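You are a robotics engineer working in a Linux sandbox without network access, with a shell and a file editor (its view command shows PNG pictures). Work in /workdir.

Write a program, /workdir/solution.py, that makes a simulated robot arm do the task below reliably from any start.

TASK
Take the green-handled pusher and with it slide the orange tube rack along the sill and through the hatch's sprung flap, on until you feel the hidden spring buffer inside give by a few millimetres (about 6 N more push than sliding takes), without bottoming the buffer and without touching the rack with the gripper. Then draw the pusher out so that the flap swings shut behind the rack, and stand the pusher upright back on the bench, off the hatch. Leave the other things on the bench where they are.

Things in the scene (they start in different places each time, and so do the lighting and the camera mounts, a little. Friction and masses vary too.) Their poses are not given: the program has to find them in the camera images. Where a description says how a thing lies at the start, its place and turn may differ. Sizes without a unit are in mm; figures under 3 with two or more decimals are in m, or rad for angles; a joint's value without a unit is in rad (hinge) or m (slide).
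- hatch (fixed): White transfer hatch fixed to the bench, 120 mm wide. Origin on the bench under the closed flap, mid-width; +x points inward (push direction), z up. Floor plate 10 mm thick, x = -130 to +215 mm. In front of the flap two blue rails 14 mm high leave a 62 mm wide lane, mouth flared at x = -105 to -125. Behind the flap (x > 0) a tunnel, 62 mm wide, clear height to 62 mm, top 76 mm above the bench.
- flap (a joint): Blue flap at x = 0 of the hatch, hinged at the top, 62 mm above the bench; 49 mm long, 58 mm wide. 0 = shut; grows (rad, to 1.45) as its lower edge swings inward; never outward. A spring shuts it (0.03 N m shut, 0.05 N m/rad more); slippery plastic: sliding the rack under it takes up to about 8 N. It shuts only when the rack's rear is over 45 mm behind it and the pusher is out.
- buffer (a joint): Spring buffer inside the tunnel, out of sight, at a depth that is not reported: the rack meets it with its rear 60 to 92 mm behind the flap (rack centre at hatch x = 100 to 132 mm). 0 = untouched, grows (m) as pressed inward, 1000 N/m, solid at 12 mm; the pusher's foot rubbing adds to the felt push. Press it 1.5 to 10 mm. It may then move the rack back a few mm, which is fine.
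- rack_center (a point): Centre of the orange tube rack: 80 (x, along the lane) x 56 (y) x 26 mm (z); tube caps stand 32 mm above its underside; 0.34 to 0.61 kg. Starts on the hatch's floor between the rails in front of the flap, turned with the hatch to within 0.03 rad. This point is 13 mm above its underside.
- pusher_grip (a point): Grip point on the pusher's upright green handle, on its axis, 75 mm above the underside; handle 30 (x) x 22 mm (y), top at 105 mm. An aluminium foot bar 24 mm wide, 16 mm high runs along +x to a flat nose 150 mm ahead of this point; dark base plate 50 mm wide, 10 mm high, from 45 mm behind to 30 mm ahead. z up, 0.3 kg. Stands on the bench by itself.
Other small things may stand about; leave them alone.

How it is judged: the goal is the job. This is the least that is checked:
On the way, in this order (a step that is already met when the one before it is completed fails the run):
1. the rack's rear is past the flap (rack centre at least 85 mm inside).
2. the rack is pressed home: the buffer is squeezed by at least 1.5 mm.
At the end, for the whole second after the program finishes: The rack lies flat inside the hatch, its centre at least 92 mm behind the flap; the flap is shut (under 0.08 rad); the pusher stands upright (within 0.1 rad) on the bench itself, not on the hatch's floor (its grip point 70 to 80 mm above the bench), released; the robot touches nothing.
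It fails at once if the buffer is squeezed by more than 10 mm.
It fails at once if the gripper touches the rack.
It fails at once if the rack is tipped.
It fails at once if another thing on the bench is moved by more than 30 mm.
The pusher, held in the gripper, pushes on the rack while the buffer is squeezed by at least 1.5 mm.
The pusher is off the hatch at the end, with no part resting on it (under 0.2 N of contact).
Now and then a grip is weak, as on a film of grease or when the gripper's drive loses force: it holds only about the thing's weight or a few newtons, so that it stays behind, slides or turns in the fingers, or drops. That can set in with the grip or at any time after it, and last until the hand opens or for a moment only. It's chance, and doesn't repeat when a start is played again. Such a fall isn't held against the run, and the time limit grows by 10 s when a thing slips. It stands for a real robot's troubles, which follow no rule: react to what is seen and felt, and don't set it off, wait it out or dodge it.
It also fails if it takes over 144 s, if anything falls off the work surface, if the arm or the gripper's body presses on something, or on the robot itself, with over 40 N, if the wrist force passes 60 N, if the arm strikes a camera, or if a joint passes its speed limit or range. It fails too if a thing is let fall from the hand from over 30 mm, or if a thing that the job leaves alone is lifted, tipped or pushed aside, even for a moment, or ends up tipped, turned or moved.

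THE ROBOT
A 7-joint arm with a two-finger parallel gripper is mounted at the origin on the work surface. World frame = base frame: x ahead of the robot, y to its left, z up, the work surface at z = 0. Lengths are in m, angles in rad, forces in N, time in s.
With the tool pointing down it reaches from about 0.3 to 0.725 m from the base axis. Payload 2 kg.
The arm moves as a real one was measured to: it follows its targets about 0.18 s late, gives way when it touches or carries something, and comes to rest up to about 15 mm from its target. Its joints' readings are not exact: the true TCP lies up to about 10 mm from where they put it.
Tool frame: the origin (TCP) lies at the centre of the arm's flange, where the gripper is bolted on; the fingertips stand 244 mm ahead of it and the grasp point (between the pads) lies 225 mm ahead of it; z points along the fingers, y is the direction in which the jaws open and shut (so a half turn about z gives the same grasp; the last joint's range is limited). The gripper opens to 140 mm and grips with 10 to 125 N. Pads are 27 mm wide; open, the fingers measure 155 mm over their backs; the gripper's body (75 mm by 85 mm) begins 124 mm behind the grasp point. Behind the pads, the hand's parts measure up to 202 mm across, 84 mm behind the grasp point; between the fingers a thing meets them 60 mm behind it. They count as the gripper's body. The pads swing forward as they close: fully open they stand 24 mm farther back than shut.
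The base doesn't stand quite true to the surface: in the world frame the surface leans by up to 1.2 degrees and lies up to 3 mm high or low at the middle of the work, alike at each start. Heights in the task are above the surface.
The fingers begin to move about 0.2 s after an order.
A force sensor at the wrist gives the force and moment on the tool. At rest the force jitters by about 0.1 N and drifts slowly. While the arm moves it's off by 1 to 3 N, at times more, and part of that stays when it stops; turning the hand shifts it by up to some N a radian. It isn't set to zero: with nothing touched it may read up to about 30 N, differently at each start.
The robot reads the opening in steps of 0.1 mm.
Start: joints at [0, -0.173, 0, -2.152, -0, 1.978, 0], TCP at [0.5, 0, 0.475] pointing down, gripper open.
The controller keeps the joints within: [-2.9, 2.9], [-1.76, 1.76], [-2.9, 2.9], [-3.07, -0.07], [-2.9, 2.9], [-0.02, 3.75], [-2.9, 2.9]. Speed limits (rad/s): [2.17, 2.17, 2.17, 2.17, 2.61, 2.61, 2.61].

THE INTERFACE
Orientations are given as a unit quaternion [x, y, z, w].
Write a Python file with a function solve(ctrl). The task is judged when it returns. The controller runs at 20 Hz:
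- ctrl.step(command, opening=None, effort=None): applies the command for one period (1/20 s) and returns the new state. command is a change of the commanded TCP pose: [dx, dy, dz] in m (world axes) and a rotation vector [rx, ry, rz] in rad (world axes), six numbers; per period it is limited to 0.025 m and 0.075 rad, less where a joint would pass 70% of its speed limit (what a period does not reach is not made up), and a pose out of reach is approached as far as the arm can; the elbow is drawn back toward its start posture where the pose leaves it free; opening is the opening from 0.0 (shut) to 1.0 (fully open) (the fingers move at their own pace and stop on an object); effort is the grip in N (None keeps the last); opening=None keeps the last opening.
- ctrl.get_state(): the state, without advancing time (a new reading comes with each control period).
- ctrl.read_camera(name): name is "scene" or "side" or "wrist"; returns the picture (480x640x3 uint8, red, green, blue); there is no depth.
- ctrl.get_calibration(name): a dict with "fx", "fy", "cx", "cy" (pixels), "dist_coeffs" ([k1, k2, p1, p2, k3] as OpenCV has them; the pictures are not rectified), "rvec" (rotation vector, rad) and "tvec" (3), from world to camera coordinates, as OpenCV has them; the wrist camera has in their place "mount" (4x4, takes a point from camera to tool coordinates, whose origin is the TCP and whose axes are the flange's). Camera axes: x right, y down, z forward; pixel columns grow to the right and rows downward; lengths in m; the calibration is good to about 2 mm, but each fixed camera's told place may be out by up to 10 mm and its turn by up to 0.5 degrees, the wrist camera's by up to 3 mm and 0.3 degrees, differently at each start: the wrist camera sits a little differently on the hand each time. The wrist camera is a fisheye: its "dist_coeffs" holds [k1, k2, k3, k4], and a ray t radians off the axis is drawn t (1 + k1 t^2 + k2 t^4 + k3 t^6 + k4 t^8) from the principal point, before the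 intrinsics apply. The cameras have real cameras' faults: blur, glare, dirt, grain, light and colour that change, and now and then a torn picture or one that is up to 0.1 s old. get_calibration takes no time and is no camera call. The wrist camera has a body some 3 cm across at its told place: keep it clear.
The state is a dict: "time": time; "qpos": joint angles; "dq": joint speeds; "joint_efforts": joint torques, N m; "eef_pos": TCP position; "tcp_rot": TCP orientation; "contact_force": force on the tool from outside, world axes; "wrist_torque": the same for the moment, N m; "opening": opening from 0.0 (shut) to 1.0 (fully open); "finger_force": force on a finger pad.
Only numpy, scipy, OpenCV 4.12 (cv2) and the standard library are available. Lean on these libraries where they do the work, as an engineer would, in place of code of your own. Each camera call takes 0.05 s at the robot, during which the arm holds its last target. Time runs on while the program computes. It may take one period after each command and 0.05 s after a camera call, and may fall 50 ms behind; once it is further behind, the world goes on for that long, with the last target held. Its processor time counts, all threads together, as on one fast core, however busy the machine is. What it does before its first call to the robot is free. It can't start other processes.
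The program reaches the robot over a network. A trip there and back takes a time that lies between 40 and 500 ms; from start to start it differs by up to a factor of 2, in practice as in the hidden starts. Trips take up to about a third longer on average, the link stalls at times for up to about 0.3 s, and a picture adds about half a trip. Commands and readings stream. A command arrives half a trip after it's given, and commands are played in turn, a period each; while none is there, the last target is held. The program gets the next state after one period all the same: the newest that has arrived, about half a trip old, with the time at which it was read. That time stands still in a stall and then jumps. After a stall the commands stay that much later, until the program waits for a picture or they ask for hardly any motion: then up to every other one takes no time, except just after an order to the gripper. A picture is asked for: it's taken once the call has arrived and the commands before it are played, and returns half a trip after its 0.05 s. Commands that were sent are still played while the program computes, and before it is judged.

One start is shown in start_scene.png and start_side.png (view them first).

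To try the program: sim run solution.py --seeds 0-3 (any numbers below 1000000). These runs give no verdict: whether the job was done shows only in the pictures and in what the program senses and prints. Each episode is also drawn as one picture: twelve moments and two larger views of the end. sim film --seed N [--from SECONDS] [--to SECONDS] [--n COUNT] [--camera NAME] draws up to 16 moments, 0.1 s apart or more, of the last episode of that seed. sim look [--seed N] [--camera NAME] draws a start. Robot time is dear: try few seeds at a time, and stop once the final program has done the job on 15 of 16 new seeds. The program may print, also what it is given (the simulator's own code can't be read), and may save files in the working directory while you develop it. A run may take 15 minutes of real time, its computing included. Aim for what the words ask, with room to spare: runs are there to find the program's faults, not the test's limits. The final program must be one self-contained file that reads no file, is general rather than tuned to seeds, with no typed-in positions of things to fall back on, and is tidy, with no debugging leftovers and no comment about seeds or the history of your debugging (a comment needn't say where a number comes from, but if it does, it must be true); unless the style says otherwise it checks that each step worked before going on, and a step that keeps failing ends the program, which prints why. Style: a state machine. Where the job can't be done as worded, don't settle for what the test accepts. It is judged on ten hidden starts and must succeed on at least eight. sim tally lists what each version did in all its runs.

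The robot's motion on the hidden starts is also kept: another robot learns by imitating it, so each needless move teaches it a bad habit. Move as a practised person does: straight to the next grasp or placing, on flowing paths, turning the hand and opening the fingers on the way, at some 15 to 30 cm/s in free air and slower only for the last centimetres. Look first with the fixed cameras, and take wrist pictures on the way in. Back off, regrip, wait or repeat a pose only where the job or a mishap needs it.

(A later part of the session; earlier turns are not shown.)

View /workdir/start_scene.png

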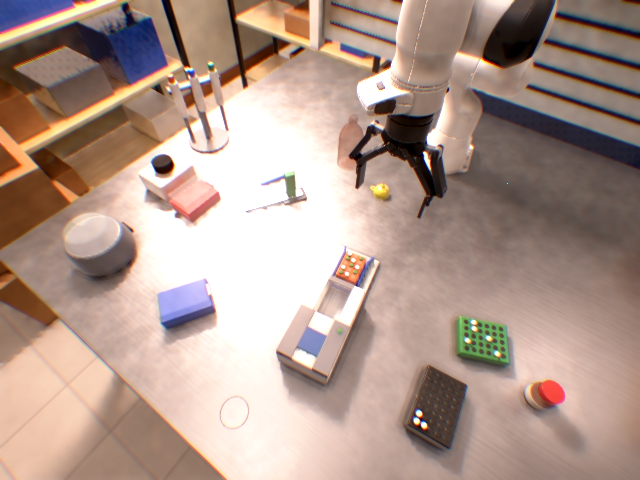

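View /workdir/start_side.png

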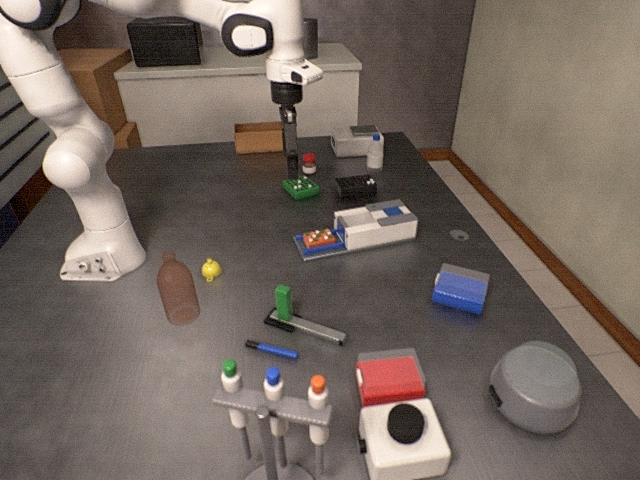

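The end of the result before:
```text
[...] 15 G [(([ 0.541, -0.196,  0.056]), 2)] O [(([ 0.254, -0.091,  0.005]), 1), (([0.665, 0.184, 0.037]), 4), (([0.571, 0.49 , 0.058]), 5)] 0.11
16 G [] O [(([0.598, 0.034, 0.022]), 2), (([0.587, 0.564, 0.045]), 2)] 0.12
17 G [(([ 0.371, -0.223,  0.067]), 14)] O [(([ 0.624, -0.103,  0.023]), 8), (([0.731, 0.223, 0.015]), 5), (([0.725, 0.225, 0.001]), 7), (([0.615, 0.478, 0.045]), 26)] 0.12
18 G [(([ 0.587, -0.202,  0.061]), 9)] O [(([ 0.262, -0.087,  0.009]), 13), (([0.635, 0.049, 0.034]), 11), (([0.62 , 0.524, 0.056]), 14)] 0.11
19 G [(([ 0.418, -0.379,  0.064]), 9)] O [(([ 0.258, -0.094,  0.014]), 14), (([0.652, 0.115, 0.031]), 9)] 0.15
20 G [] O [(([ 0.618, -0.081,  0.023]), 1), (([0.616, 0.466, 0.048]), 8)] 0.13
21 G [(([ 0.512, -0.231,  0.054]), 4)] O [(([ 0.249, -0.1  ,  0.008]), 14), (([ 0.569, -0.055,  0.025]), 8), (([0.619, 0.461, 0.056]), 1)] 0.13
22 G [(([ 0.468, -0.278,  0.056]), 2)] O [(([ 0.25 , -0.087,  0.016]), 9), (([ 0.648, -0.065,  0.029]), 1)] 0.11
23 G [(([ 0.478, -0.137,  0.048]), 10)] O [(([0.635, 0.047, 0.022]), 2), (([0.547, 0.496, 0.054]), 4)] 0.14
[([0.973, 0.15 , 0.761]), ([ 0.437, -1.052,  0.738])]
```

```bash
cd /workdir; cat > t2.py <<'E'
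from vis import *; import off
rows=[]
for s,d in off.starts():
    if s not in (8,13,16,20): continue
    r=[]
    for n,(x,y) in (('scene',(180,130)),('side',(220,190))):
        v=View(*d[n]); c=np.s_[y:y+200,x:x+220]
        m=np.dstack([v.maps[BLUE],v.maps[GREEN],v.maps[ORANGE]])
        r+=[v.image[c][...,::-1],np.clip(m[c]*800,0,255).astype(np.uint8)]
    rows.append(np.hstack(r))
cv2.imwrite('t.png',cv2.resize(np.vstack(rows),None,fx=1.8,fy=1.8))
E
python3 t2.py
```

View /workdir/t.png

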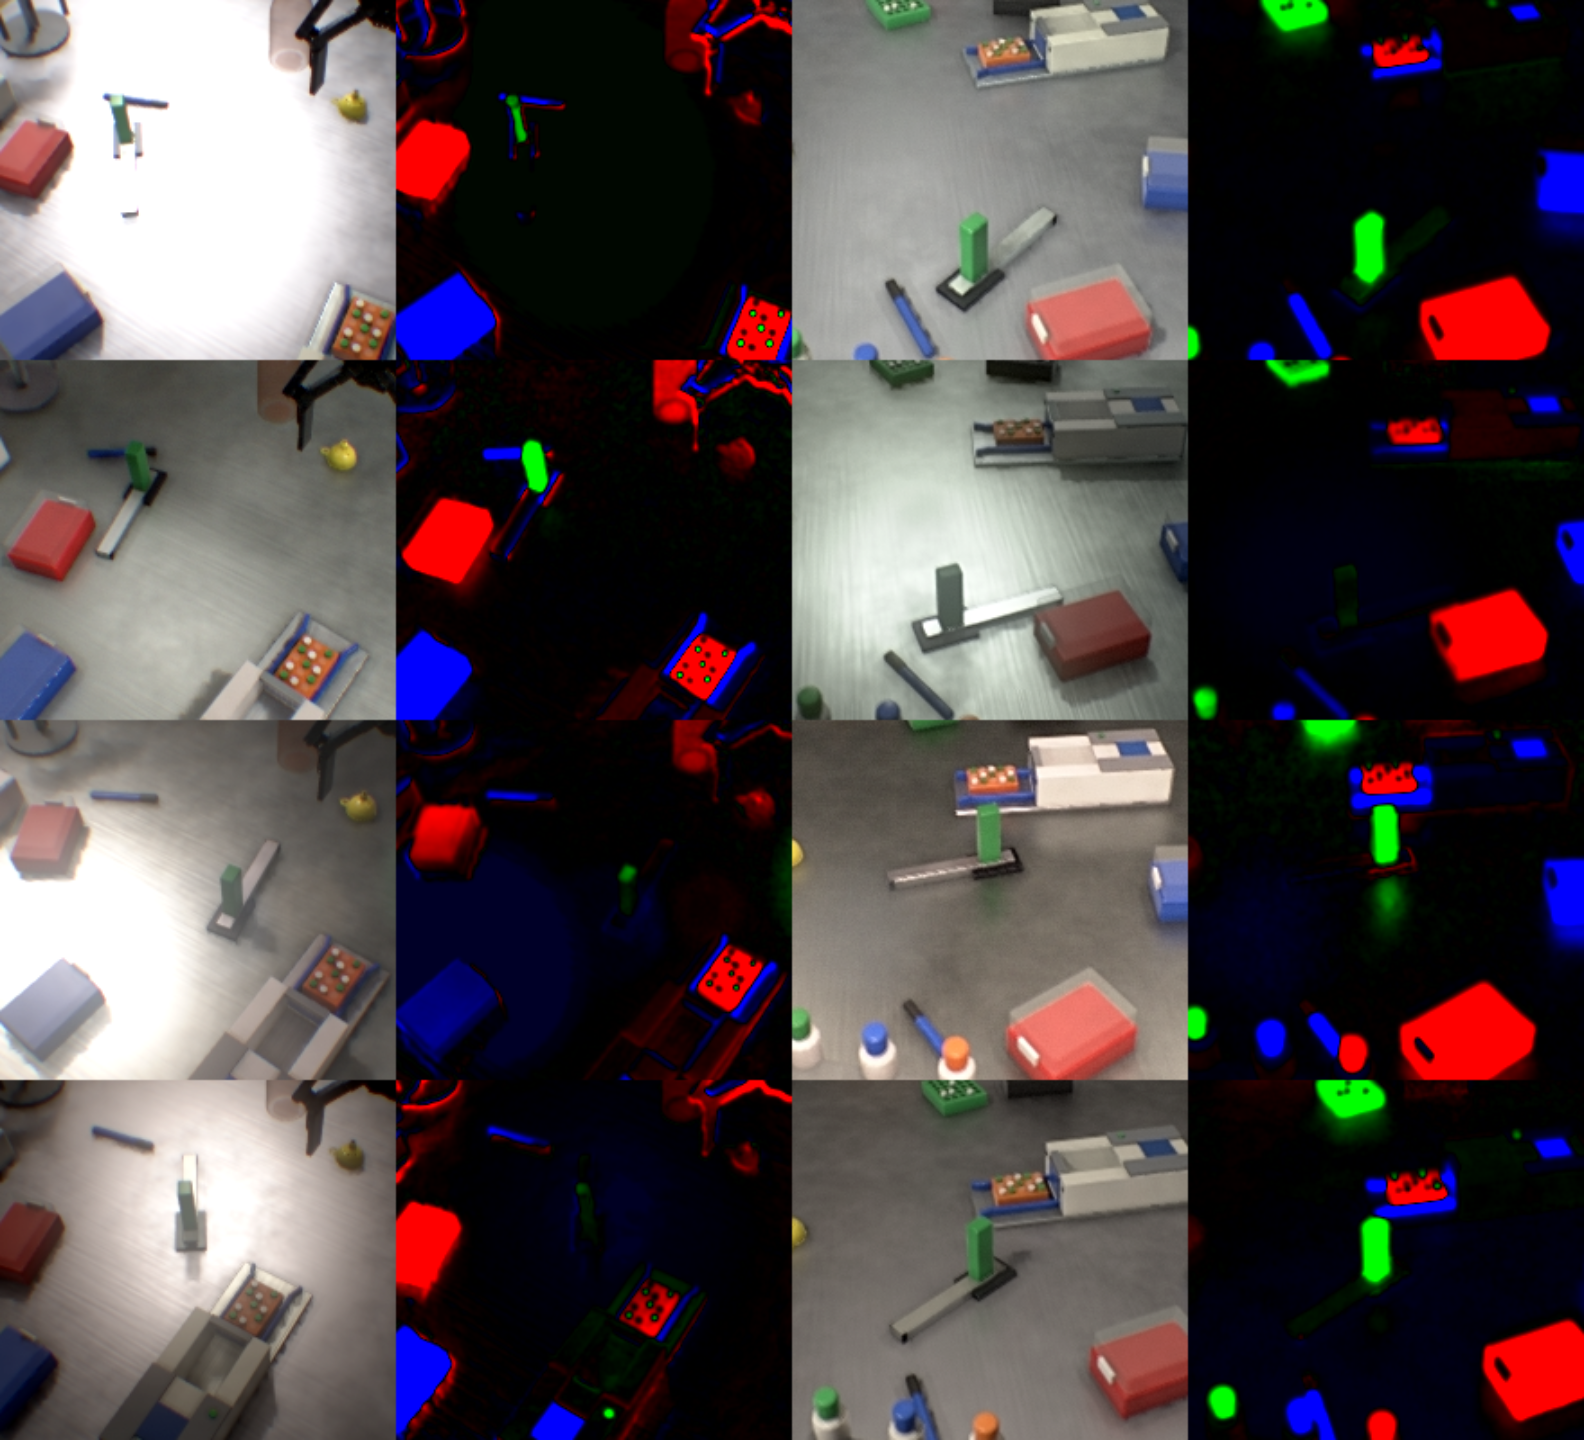

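```bash
cd /workdir; python3 - <<'E'
s=open('vis.py').read()
a=s.index("        r, g, b = cv2.split"); b=s.index("    def project")
s=s[:a]+'''        r, g, b = cv2.split(rgb / tint)
        # Indexed by LIGHT, GREEN, BLUE and ORANGE.
        self.maps = [(r + g + b) / 3 + 12, g - (r + b) / 2, b - np.maximum(r, g), r - np.maximum(g, b)]

'''+s[b:]
a=s.index("    def blobs"); b=s.index("# ---------------------------------------------------------------- shapes")
s=s[:a]+'''    def plan(self, colour, height):
        """Strength of a colour on a level plane, as a map of PLAN_CELLS."""
        to_plane = np.array([[PLAN_CELL, 0, PLAN_CORNER[0]], [0, PLAN_CELL, PLAN_CORNER[1]],
                             [0, 0, height], [0, 0, 1]])
        lookup = cv2.initUndistortRectifyMap(self.matrix, self.distortion, inv(inv(self.pose)[:3] @ to_plane),
                                             np.eye(3), PLAN_CELLS, cv2.CV_32FC1)
        return cv2.remap(self.maps[colour] / self.maps[LIGHT], *lookup, cv2.INTER_LINEAR)


'''+s[b:]
s=s.replace("LIGHT, GREEN, BLUE, ORANGE, DARK = range(5)\n","LIGHT, GREEN, BLUE, ORANGE, DARK = range(5)\nPLAN_CORNER, PLAN_CELL, PLAN_CELLS = np.array([0.2, -0.6]), 4 * MM, (170, 300)  # the bench within reach\n")
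s=s.replace('''        return values[:, 2:] - values[:, :-2]
''','''        return (values[:, 2:] - values[:, :-2]) / brightness[rows]
''').replace('''    def slope(channel, rows):''','''    brightness = view.sample(LIGHT, line).mean(axis=1, keepdims=True)

    def slope(channel, rows):''').replace("across[:, None]\n\n    brightness","across[:, None]\n    brightness")
s=s[:s.index("def sightings")]+'''# ---------------------------------------------------------------- search with the fixed cameras


def common_peak(scores):
    """The best spot in one stack of plans per camera, allowing for the cameras' disagreement.

    Returns the mean score there, the layer, and each camera's own place and score.
    """
    slack = 3
    kernel = np.ones((2 * slack + 1,) * 2)
    total = np.mean([[cv2.dilate(plan, kernel) + 0.01 * plan for plan in stack] for stack in scores], axis=0)
    layer, row, column = np.unravel_index(total.argmax(), total.shape)
    near = np.zeros(total.shape[1:], np.uint8)
    cv2.circle(near, (column, row), 2 * slack, 1, -1)
    peaks = [cv2.minMaxLoc(stack[layer], near) for stack in scores]
    return total.max(), layer, [(PLAN_CORNER + PLAN_CELL * np.array(cell), score) for _, score, _, cell in peaks]


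def best_heading(shape, views, placings, yaws):
    """The yaw at which the shape's edges show best; placings give each camera's pose for a yaw."""
    return max(yaws, key=lambda yaw: sum(edge_score(shape, [view], placing(yaw))
                                         for view, placing in zip(views, placings)))


def agreed_pose(shape, views, guesses):
    """Fits the shape on the bench in each picture and averages the results by how well they fit."""
    fits = [fit(shape, [view], guess, (0.01, 0.01, 1e-4, 1e-3, 1e-3, 0.08), (4, 3, 2))
            for view, guess in zip(views, guesses)]
    weights = [edge_score(shape, [view], place) ** 3 + 1e-9 for view, place in zip(views, fits)]
    DBG.append(fits)
    return moved(fits[0], np.average([difference(place, fits[0]) for place in fits], axis=0, weights=weights))


def find_pusher(views):
    """Looks for a slim upright green post, then for the foot's heading. None if there is none."""
    posts = []
    for view in views:
        slices = [cv2.morphologyEx(cv2.GaussianBlur(view.plan(GREEN, z * MM), (0, 0), 1.5),
                                   cv2.MORPH_TOPHAT, np.ones((13, 13))) for z in (25, 45, 65, 85, 100)]
        posts.append([np.tanh(np.min(slices, axis=0) / 0.12)])
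    score, _, peaks = common_peak(posts)
    DBG.append((score,[p[1] for p in peaks]))
    if score < 0.3:
        return None
    placings = [lambda yaw, spot=spot: level_pose((*spot, 0), yaw) for spot, _ in peaks]
    yaw = best_heading(PUSHER_OUTLINE, views, placings, np.radians(np.arange(0, 360, 5)))
    return agreed_pose(PUSHER, views, [placing(yaw) for placing in placings])


def find_hatch(views):
    """Looks for the orange rack between blue rails, then for the hatch around it. None if there is none."""
    x, y = np.meshgrid(*[np.arange(-17, 18) * PLAN_CELL / MM] * 2)
    yaws = np.radians(np.arange(0, 180, 15))
    patterns = []
    for yaw in yaws:
        along, across = np.abs(x * np.cos(yaw) + y * np.sin(yaw)), np.abs(y * np.cos(yaw) - x * np.sin(yaw))
        patterns.append(np.dstack([(along < 40) & (across < 28),
                                   (along < 55) & (across > 29) & (across < 41)]).astype(np.float32))
    scores = []
    for view in views:
        plan = np.tanh(np.dstack([view.plan(ORANGE, 30 * MM), view.plan(BLUE, 20 * MM)]).clip(0) / 0.15)
        energy = cv2.boxFilter((plan ** 2).sum(axis=2), -1, x.shape, normalize=False)
        padded = cv2.copyMakeBorder(plan, *[len(x) // 2] * 4, cv2.BORDER_CONSTANT)
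        scores.append([cv2.matchTemplate(padded, pattern, cv2.TM_CCORR) / np.sqrt((energy + 5) * pattern.sum())
                       for pattern in patterns])
    score, layer, peaks = common_peak(scores)
    DBG.append((score,[p[1] for p in peaks]))
    sc=np.array(scores); c=((peaks[0][0]-PLAN_CORNER)/PLAN_CELL).astype(int); sc[:,:,c[1]-20:c[1]+20,c[0]-20:c[0]+20]=0; DBG.append(common_peak(sc)[0])
    if score < 0.5:
        return None
    placings = [lambda yaw, spot=spot: level_pose((*spot, 0), yaw) @ pose((-RACK_START[0, 3], 0, 0))
                for spot, _ in peaks]
    tried = yaws[layer] + np.radians(np.r_[-15:16:3, 165:196:3])
    yaw = best_heading(HATCH, views, placings, tried)
    return agreed_pose(HATCH, views, [placing(yaw) for placing in placings])
DBG=[]
'''
s=s.replace("RACK = Shape","PUSHER_OUTLINE = Shape(PUSHER_BOXES, 12 * MM)\nRACK = Shape").replace("# ---------------------------------------------------------------- search with","RACK_START = pose(np.array([-50, 0, 23]) * MM)\nHATCH = hatch_shape(RACK_START)\n\n# ---------------------------------------------------------------- search with")
open('vis.py','w').write(s)
E
cat >> off.py <<'E'
def draw(v,items,size=200,z=2,ctr=None):
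    pts=[sh.edges(v,p)[1] for sh,p in items]
    c=(np.vstack(pts).min(0)+np.vstack(pts).max(0))/2 if ctr is None else np.array(ctr)
    w,h=(size,size) if np.isscalar(size) else size
    M=np.array([[z,0,z*(w/2-c[0])],[0,z,z*(h/2-c[1])]])
    im=cv2.warpAffine(v.image[...,::-1].copy(),M,(int(w*z),int(h*z)),flags=cv2.INTER_CUBIC)
    for p in np.vstack(pts): cv2.circle(im,tuple(int(a) for a in np.round((p*z+M[:,2])*16)),12,(0,255,255),-1,cv2.LINE_AA,4)
    return im
def sheet(ims,n,f='t.png'):
    ims=ims+[ims[0]*0]*(-len(ims)%n)
    cv2.imwrite(f,np.vstack([np.hstack(ims[i:i+n]) for i in range(0,len(ims),n)]))
E
cat > t1.py <<'E'
from vis import *; import off,time
cv2.setNumThreads(1)
np.set_printoptions(precision=3,suppress=True)
ims=[]
for s,d in off.starts():
    t=time.process_time(); DBG.clear()
    V=[View(*d[n]) for n in ('scene','side')]
    p=find_pusher(V); t1=time.process_time(); h=find_hatch(V)
    print(s,'P',p[:2,3],'%.2f'%yaw_of(p),np.r_[DBG[0][0],DBG[0][1]],difference(*DBG[1])[[0,1,5]],'H',h[:2,3],'%.2f'%yaw_of(h),np.r_[DBG[2][0],DBG[3]],difference(*DBG[4])[[0,1,5]],round(t1-t,2),round(time.process_time()-t1,2))
    ims.append(off.draw(V[1],[(PUSHER,p),(HATCH,h)],260,1.25))
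off.sheet(ims,6)
E
OMP_NUM_THREADS=1 python3 t1.py
```

View /workdir/t.png

```text
0 P [ 0.474 -0.373] -1.03 [1.   1.   0.98] [-0.005  0.001  0.024] H [ 0.64  -0.008] -0.20 [0.722 0.503] [-0.013  0.007  0.007] 0.12 0.25
1 P [ 0.602 -0.223] 2.16 [1.009 0.999 0.999] [0.009 0.016 0.019] H [0.715 0.032] 0.14 [0.727 0.588] [0.02  0.025 0.023] 0.13 0.25
2 P [ 0.509 -0.172] -2.40 [1.001 1.    0.984] [-0.008  0.006 -0.025] H [ 0.695 -0.052] -0.17 [0.736 0.522] [-0.001  0.002  0.025] 0.12 0.26
3 P [ 0.526 -0.167] -1.60 [1.01 1.   1.  ] [0.002 0.011 0.006] H [0.624 0.033] 0.05 [0.671 0.529] [-0.009  0.025  0.004] 0.12 0.25
4 P [ 0.568 -0.249] 2.73 [1.008 0.996 1.   ] [-0.003  0.004  0.042] H [ 0.709 -0.006] -0.19 [0.687 0.637] [0.002 0.018 0.048] 0.12 0.27
5 P [ 0.46  -0.201] 1.37 [1.006 1.    0.993] [ 0.005 -0.012 -0.021] H [0.705 0.188] -0.11 [0.661 0.551] [ 0.024 -0.008  0.065] 0.12 0.27
6 P [ 0.365 -0.236] -0.33 [1.006 0.992 0.999] [-0.    -0.012  0.053] H [ 0.644 -0.042] -0.06 [0.657 0.608] [0.002 0.001 0.033] 0.12 0.28
7 P [ 0.451 -0.175] 0.74 [1.01  1.    0.999] [-0.007  0.002  0.003] H [0.686 0.019] -0.12 [0.665 0.621] [-0.007 -0.002  0.034] 0.13 0.28
8 P [ 0.531 -0.392] 0.69 [0.948 0.879 0.999] [0.013 0.012 0.032] H [0.702 0.094] 0.09 [0.687 0.629] [0.024 0.025 0.05 ] 0.12 0.28
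9 P [ 0.562 -0.334] 1.51 [0.999 1.    0.978] [0.006 0.011 0.007] H [0.639 0.071] 0.07 [0.695 0.546] [-0.     0.009  0.057] 0.13 0.26
10 P [ 0.504 -0.19 ] 0.83 [0.98  1.    0.941] [ 0.009 -0.005  0.014] H [0.675 0.073] -0.17 [0.712 0.59 ] [0.016 0.001 0.035] 0.12 0.27
11 P [ 0.398 -0.184] -0.01 [1.004 0.989 0.998] [ 0.003 -0.013  0.041] H [ 0.671 -0.059] -0.18 [0.679 0.585] [-0.009 -0.006  0.015] 0.13 0.24
12 P [ 0.555 -0.26 ] -0.31 [1.009 0.999 1.   ] [0.012 0.002 0.016] H [0.662 0.034] -0.14 [0.68  0.576] [0.003 0.005 0.023] 0.11 0.25
13 P [ 0.495 -0.353] 0.20 [0.766 1.    0.517] [0.003 0.005 0.033] H [0.709 0.031] -0.14 [0.738 0.579] [-0.005  0.01   0.079] 0.12 0.26
14 P [ 0.529 -0.267] 0.43 [1.01 1.   1.  ] [0.008 0.021 0.018] H [ 0.624 -0.053] 0.14 [0.67  0.606] [0.003 0.024 0.028] 0.11 0.25
15 P [ 0.543 -0.196] 2.25 [1.009 1.    0.999] [0.002 0.007 0.041] H [0.713 0.168] -0.24 [0.68  0.619] [-0.004  0.009  0.074] 0.11 0.23
16 P [ 0.567 -0.167] -3.03 [0.759 0.504 1.   ] [0.008 0.022 0.022] H [0.64  0.015] -0.08 [0.667 0.524] [0.006 0.025 0.028] 0.12 0.25
17 P [ 0.374 -0.224] -1.30 [0.762 1.    0.509] [0.014 0.003 0.025] H [ 0.672 -0.113] -0.08 [0.689 0.487] [0.013 0.014 0.066] 0.11 0.25
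18 P [ 0.588 -0.2  ] 0.20 [1.008 0.998 0.998] [ 0.008 -0.     0.008] H [0.686 0.04 ] -0.22 [0.689 0.605] [ 0.002 -0.004  0.086] 0.11 0.24
19 P [ 0.416 -0.38 ] 0.69 [1.009 0.999 0.999] [-0.006  0.005  0.014] H [0.693 0.099] -0.19 [0.664 0.613] [-0.005  0.016  0.044] 0.11 0.25
20 P [ 0.532 -0.261] -2.53 [0.659 0.306 1.   ] [-0.001  0.009  0.018] H [ 0.666 -0.091] -0.02 [0.682 0.607] [0.002 0.016 0.053] 0.11 0.23
21 P [ 0.515 -0.23 ] -0.67 [1.009 1.    0.999] [0.005 0.011 0.042] H [ 0.621 -0.07 ] -0.18 [0.725 0.627] [-0.005  0.009  0.026] 0.11 0.23
22 P [ 0.467 -0.284] 1.16 [1.01 1.   1.  ] [-0.004  0.004 -0.011] H [ 0.69  -0.071] 0.03 [0.684 0.588] [-0.007  0.008  0.06 ] 0.11 0.24
23 P [ 0.477 -0.144] -2.10 [1.01  1.    0.999] [ 0.009  0.012 -0.014] H [0.684 0.027] -0.18 [0.706 0.574] [0.011 0.021 0.062] 0.11 0.23
```

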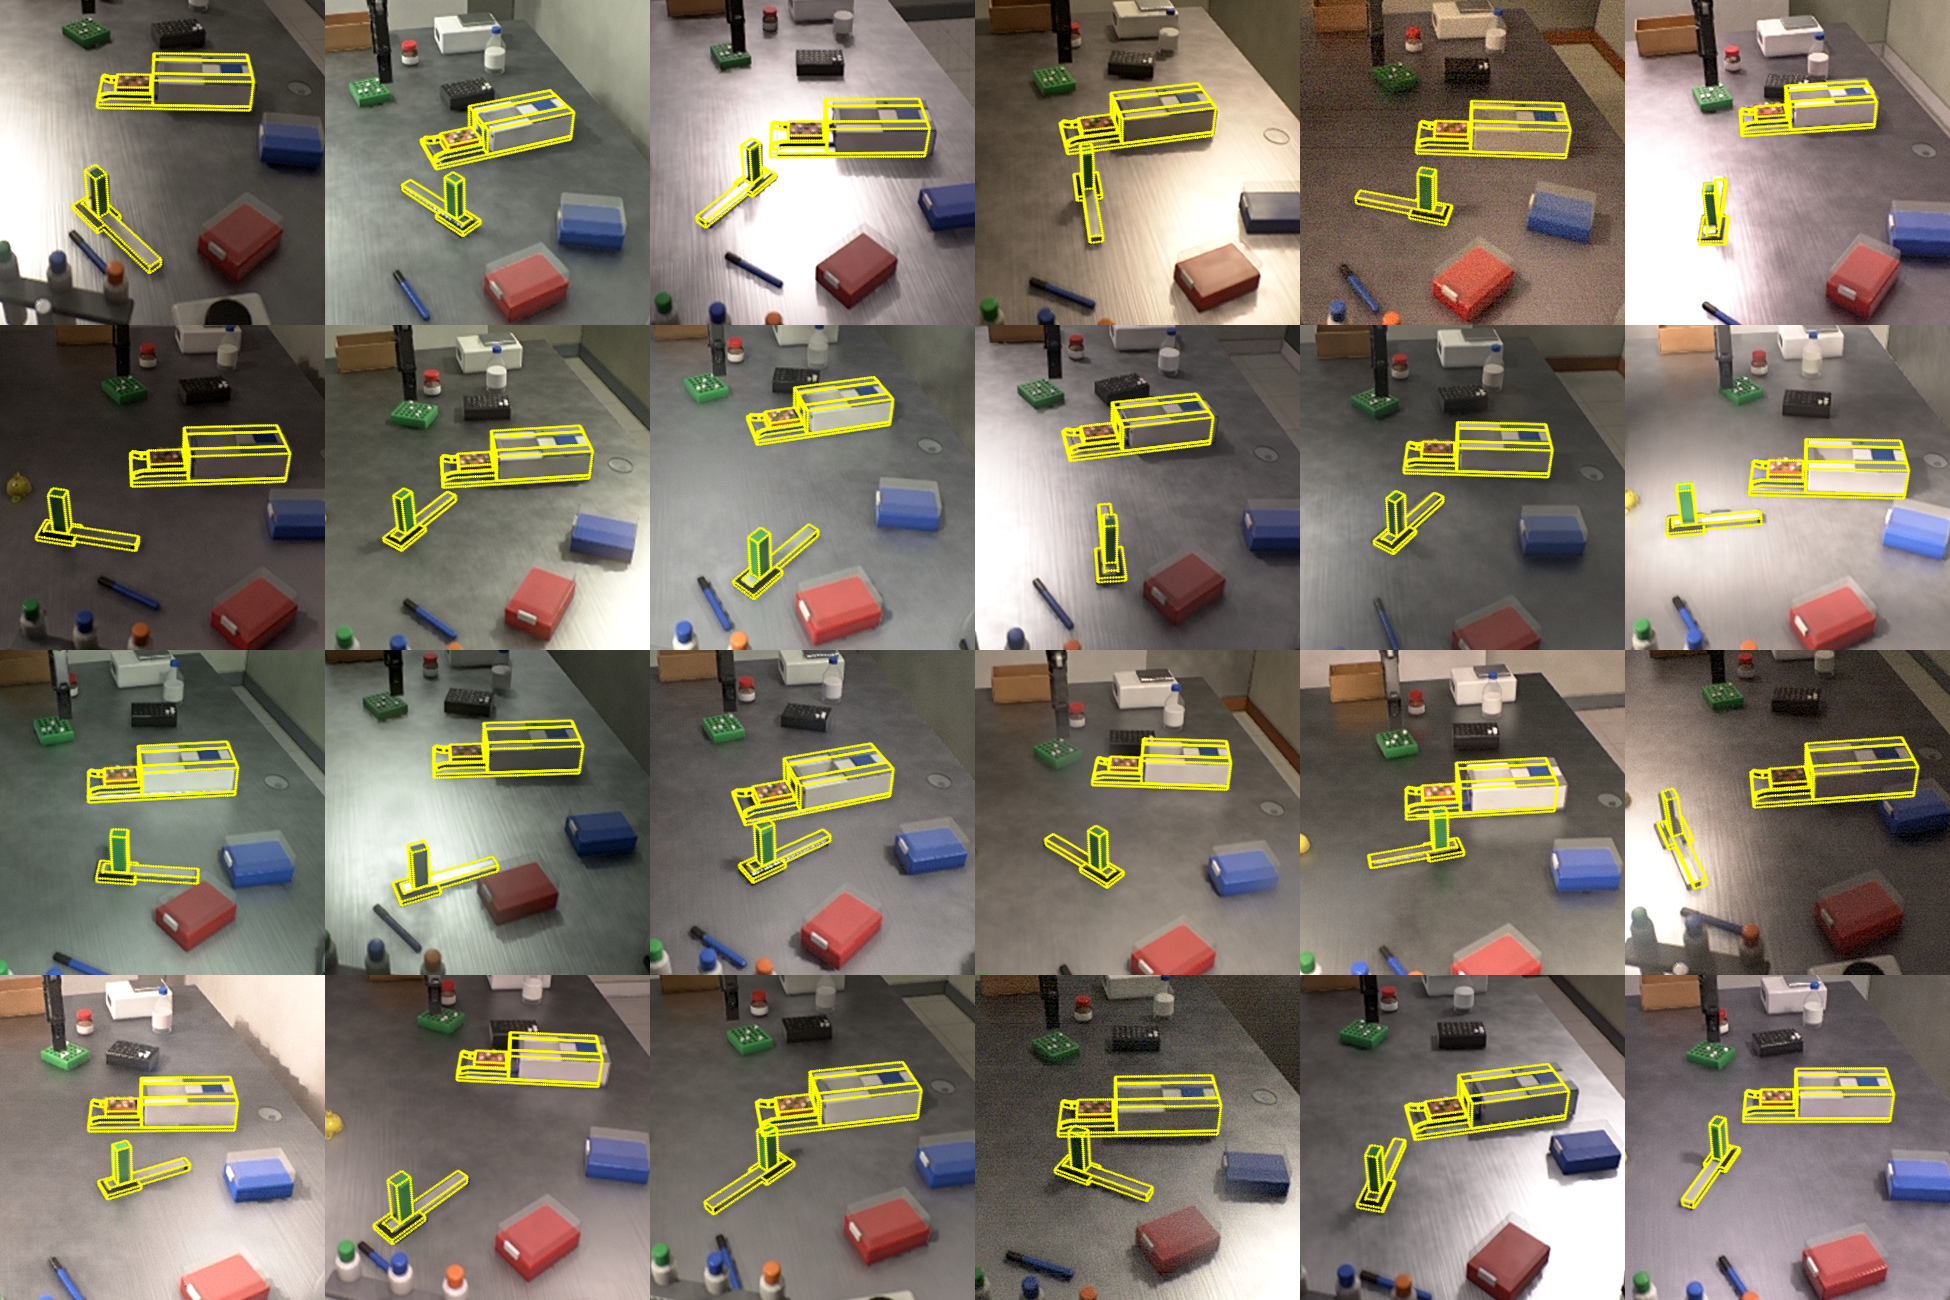

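```bash
cd /workdir; python3 - <<'E'
s=open('vis.py').read()
a=s.index("    patterns = []"); b=s.index("    score, layer, peaks = common_peak(scores)")
s=s[:a]+'''    along, across = (np.abs(np.multiply.outer(np.cos(a), x) + np.multiply.outer(np.sin(a), y))
                     for a in (yaws, yaws + np.pi / 2))
    racks, rails = (along < 40) & (across < 28), (along < 55) & (across > 29) & (across < 41)
    scores = [np.sqrt(likeness(view.plan(ORANGE, 30 * MM), racks) * likeness(view.plan(BLUE, 20 * MM), rails))
              for view in views]
'''+s[b:]
s=s.replace('''def best_heading''','''def likeness(plan, patterns):
    """Normalised correlation of a plan with each of a stack of masks."""
    plan = np.tanh(plan.clip(0) / 0.15)
    energy = cv2.boxFilter(plan ** 2, -1, patterns.shape[1:], normalize=False) + 5
    return np.array([cv2.filter2D(plan, -1, pattern).clip(0) / np.sqrt(energy * pattern.sum())
                     for pattern in patterns.astype(np.float32)])


def best_heading''').replace("score < 0.5:","score < 0.35:")
open('vis.py','w').write(s)
E
OMP_NUM_THREADS=1 python3 t1.py | sed 's/P.*H//' | cut -c1-45 | paste - - -
cat > rec.py <<'E'

import pickle as _pk, os as _os
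class _Rec:
    def __init__(s,c): s.c=c; s.log=[]; s.pics=[]; s.notes=[]
    def get_state(s): return s.c.get_state()
    def get_calibration(s,n): return s.c.get_calibration(n)
    def step(s,cmd,opening=None,effort=None):
        st=s.c.step(cmd,opening=opening,effort=effort); s.log.append((np.array(cmd),opening,st)); return st
    def read_camera(s,n):
        im=s.c.read_camera(n); s.pics.append((n,len(s.log),im,s.c.get_calibration(n),s.c.get_state())); return im
_solve=solve
def solve(ctrl):
    global REC
    REC=r=_Rec(ctrl)
    try: _solve(r)
    finally:
        f='/workdir/data/run_%d.pkl'%int(abs(ctrl.get_calibration('scene')['tvec'][0])*1e9)
        _pk.dump((r.log,r.pics,r.notes),open(f,'wb')); print('SAVED',f)
E
cat > go.sh <<'E'
#!/bin/bash
# go.sh seeds files...
s=$1; shift; cat "$@" rec.py > dev.py; sim run dev.py --seeds $s > out.txt; grep -v SAVED out.txt
awk '/^seed/{s=$2; sub(":","",s)} /SAVED/{system("mv "$2" data/s"s".pkl")}' out.txt
E
chmod +x go.sh
cat > e1.py <<'E'

def tool_of(st): 
    T=np.eye(4);T[:3,:3]=Rotation.from_quat(st['tcp_rot']).as_matrix();T[:3,3]=st['eef_pos'];return T
def solve(c):
    np.set_printoptions(precision=4,suppress=True)
    V=[View(c.read_camera(n),c.get_calibration(n)) for n in ('scene','side')]
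    P=find_pusher(V);H=find_hatch(V)
    cmd=[tool_of(c.get_state())]
    def go(T,dur,hold=0,**k):
        d=difference(T,cmd[0]);n=int(dur*20);u=np.arange(n+1)/n;s=np.diff(u**3*(10-15*u+6*u*u))
        for x in s: c.step(d*x,**k)
        cmd[0]=T
        for i in range(hold): c.step(np.zeros(6),**k)
        e=difference(tool_of(c.get_state()),T);print('err',e);return e
    def look():
        im=c.read_camera('wrist');return View(im,c.get_calibration('wrist'),tool_of(c.get_state()))
    sg=np.sign(yaw_of(P))
    G=level_pose((0,0,0.07+0.225),-sg*np.pi/2)@pose(rotvec=(np.pi,0,0))
    up=lambda z:pose((0,0,z))
    e=go(up(.08)@P@G,2,20,opening=0.55)
    v=look();P2=fit(PUSHER,[v],P,(.015,.015,.008,.015,.015,.05),(24,12,6,3,3));print('dP',difference(P2,P),edge_score(PUSHER,[v],P2))
    e2=go(moved(P2@G,-e),1.2,20)
    e3=go(moved(P2@G,-e2),0.5,20)
    go(cmd[0],0.1,30,opening=0,effort=100)
    look()
    home=cmd[0]
    go(up(.08)@cmd[0],0.8,15)
    go(H@pose((-.275,0,.06))@G,2,20)
    look()
    go(H@pose((-.225,0,.06))@G,4,15)
    look()
    go(H@pose((-.275,0,.06))@G,1,15)
E
./go.sh 1 vis.py e1.py
```

```text
0  [ 0.636 -0.011] -0.25 [0.672 0.379] [-0.01	1  [0.714 0.032] 0.15 [0.684 0.33 ] [0.02  0.	2  [ 0.695 -0.052] -0.17 [0.67 0.39] [-0.002 
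3  [0.624 0.036] 0.02 [0.643 0.382] [-0.018  	4  [ 0.709 -0.005] -0.19 [0.615 0.423] [0.002	5  [0.695 0.19 ] -0.13 [0.62  0.381] [ 0.01  
6  [ 0.643 -0.042] -0.06 [0.617 0.396] [0.002	7  [0.681 0.012] -0.13 [0.626 0.397] [0.002 0	8  [0.694 0.091] 0.08 [0.635 0.414] [0.02  0.
9  [0.636 0.071] 0.07 [0.644 0.362] [0.005 0.	10  [0.671 0.074] -0.18 [0.656 0.344] [0.011 	11  [ 0.671 -0.059] -0.18 [0.609 0.379] [-0.0
12  [0.661 0.034] -0.14 [0.619 0.4  ] [0.003 	13  [0.705 0.03 ] -0.16 [0.68  0.375] [0.003 	14  [ 0.618 -0.05 ] 0.14 [0.622 0.322] [0.017
15  [0.709 0.168] -0.25 [0.638 0.391] [-0.022	16  [0.64  0.015] -0.08 [0.644 0.398] [0.006 	17  [ 0.67  -0.112] -0.07 [0.644 0.352] [0.02
18  [0.686 0.04 ] -0.22 [0.629 0.396] [ 0.002	19  [0.693 0.099] -0.19 [0.619 0.398] [-0.005	20  [ 0.662 -0.088] -0.01 [0.641 0.426] [0.01
21  [ 0.619 -0.069] -0.18 [0.661 0.354] [-0.0	22  [ 0.69  -0.071] 0.03 [0.658 0.414] [-0.00	23  [0.684 0.027] -0.19 [0.654 0.359] [0.01  
seed 1: ran (25.71 s, 0.33 s of it while the program computed)
  peaks (forces smoothed over 0.04 s; joint_speed as a share of its limit): {'wrist_N': 4.69, 'joint_speed': 0.7}
  printed:
    err [-0.0041  0.0047  0.0006 -0.0189  0.0054 -0.0205]
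    dP [ 0.0025 -0.0059 -0.0002 -0.003   0.0033  0.0017] 0.7255602096763706
    err [-0.0006  0.0033  0.0006 -0.0175  0.0171 -0.0187]
    err [ 0.004   0.0013  0.0015 -0.0138  0.0157 -0.0175]
    err [ 0.0043  0.0015  0.0018 -0.0111  0.0122 -0.0173]
    err [-0.0001  0.0029 -0.0045 -0.0113  0.0008 -0.0171]
    err [ 0.0082 -0.0028 -0.0069 -0.0043  0.0281  0.196 ]
    err [-0.006  -0.0011 -0.0054  0.0077  0.0045  0.189 ]
    err [ 0.0087  0.0001 -0.007   0.009   0.0179  0.1739]
seed 1 drawn, picture: /workdir/pics/film_27_1.png
1 run
```

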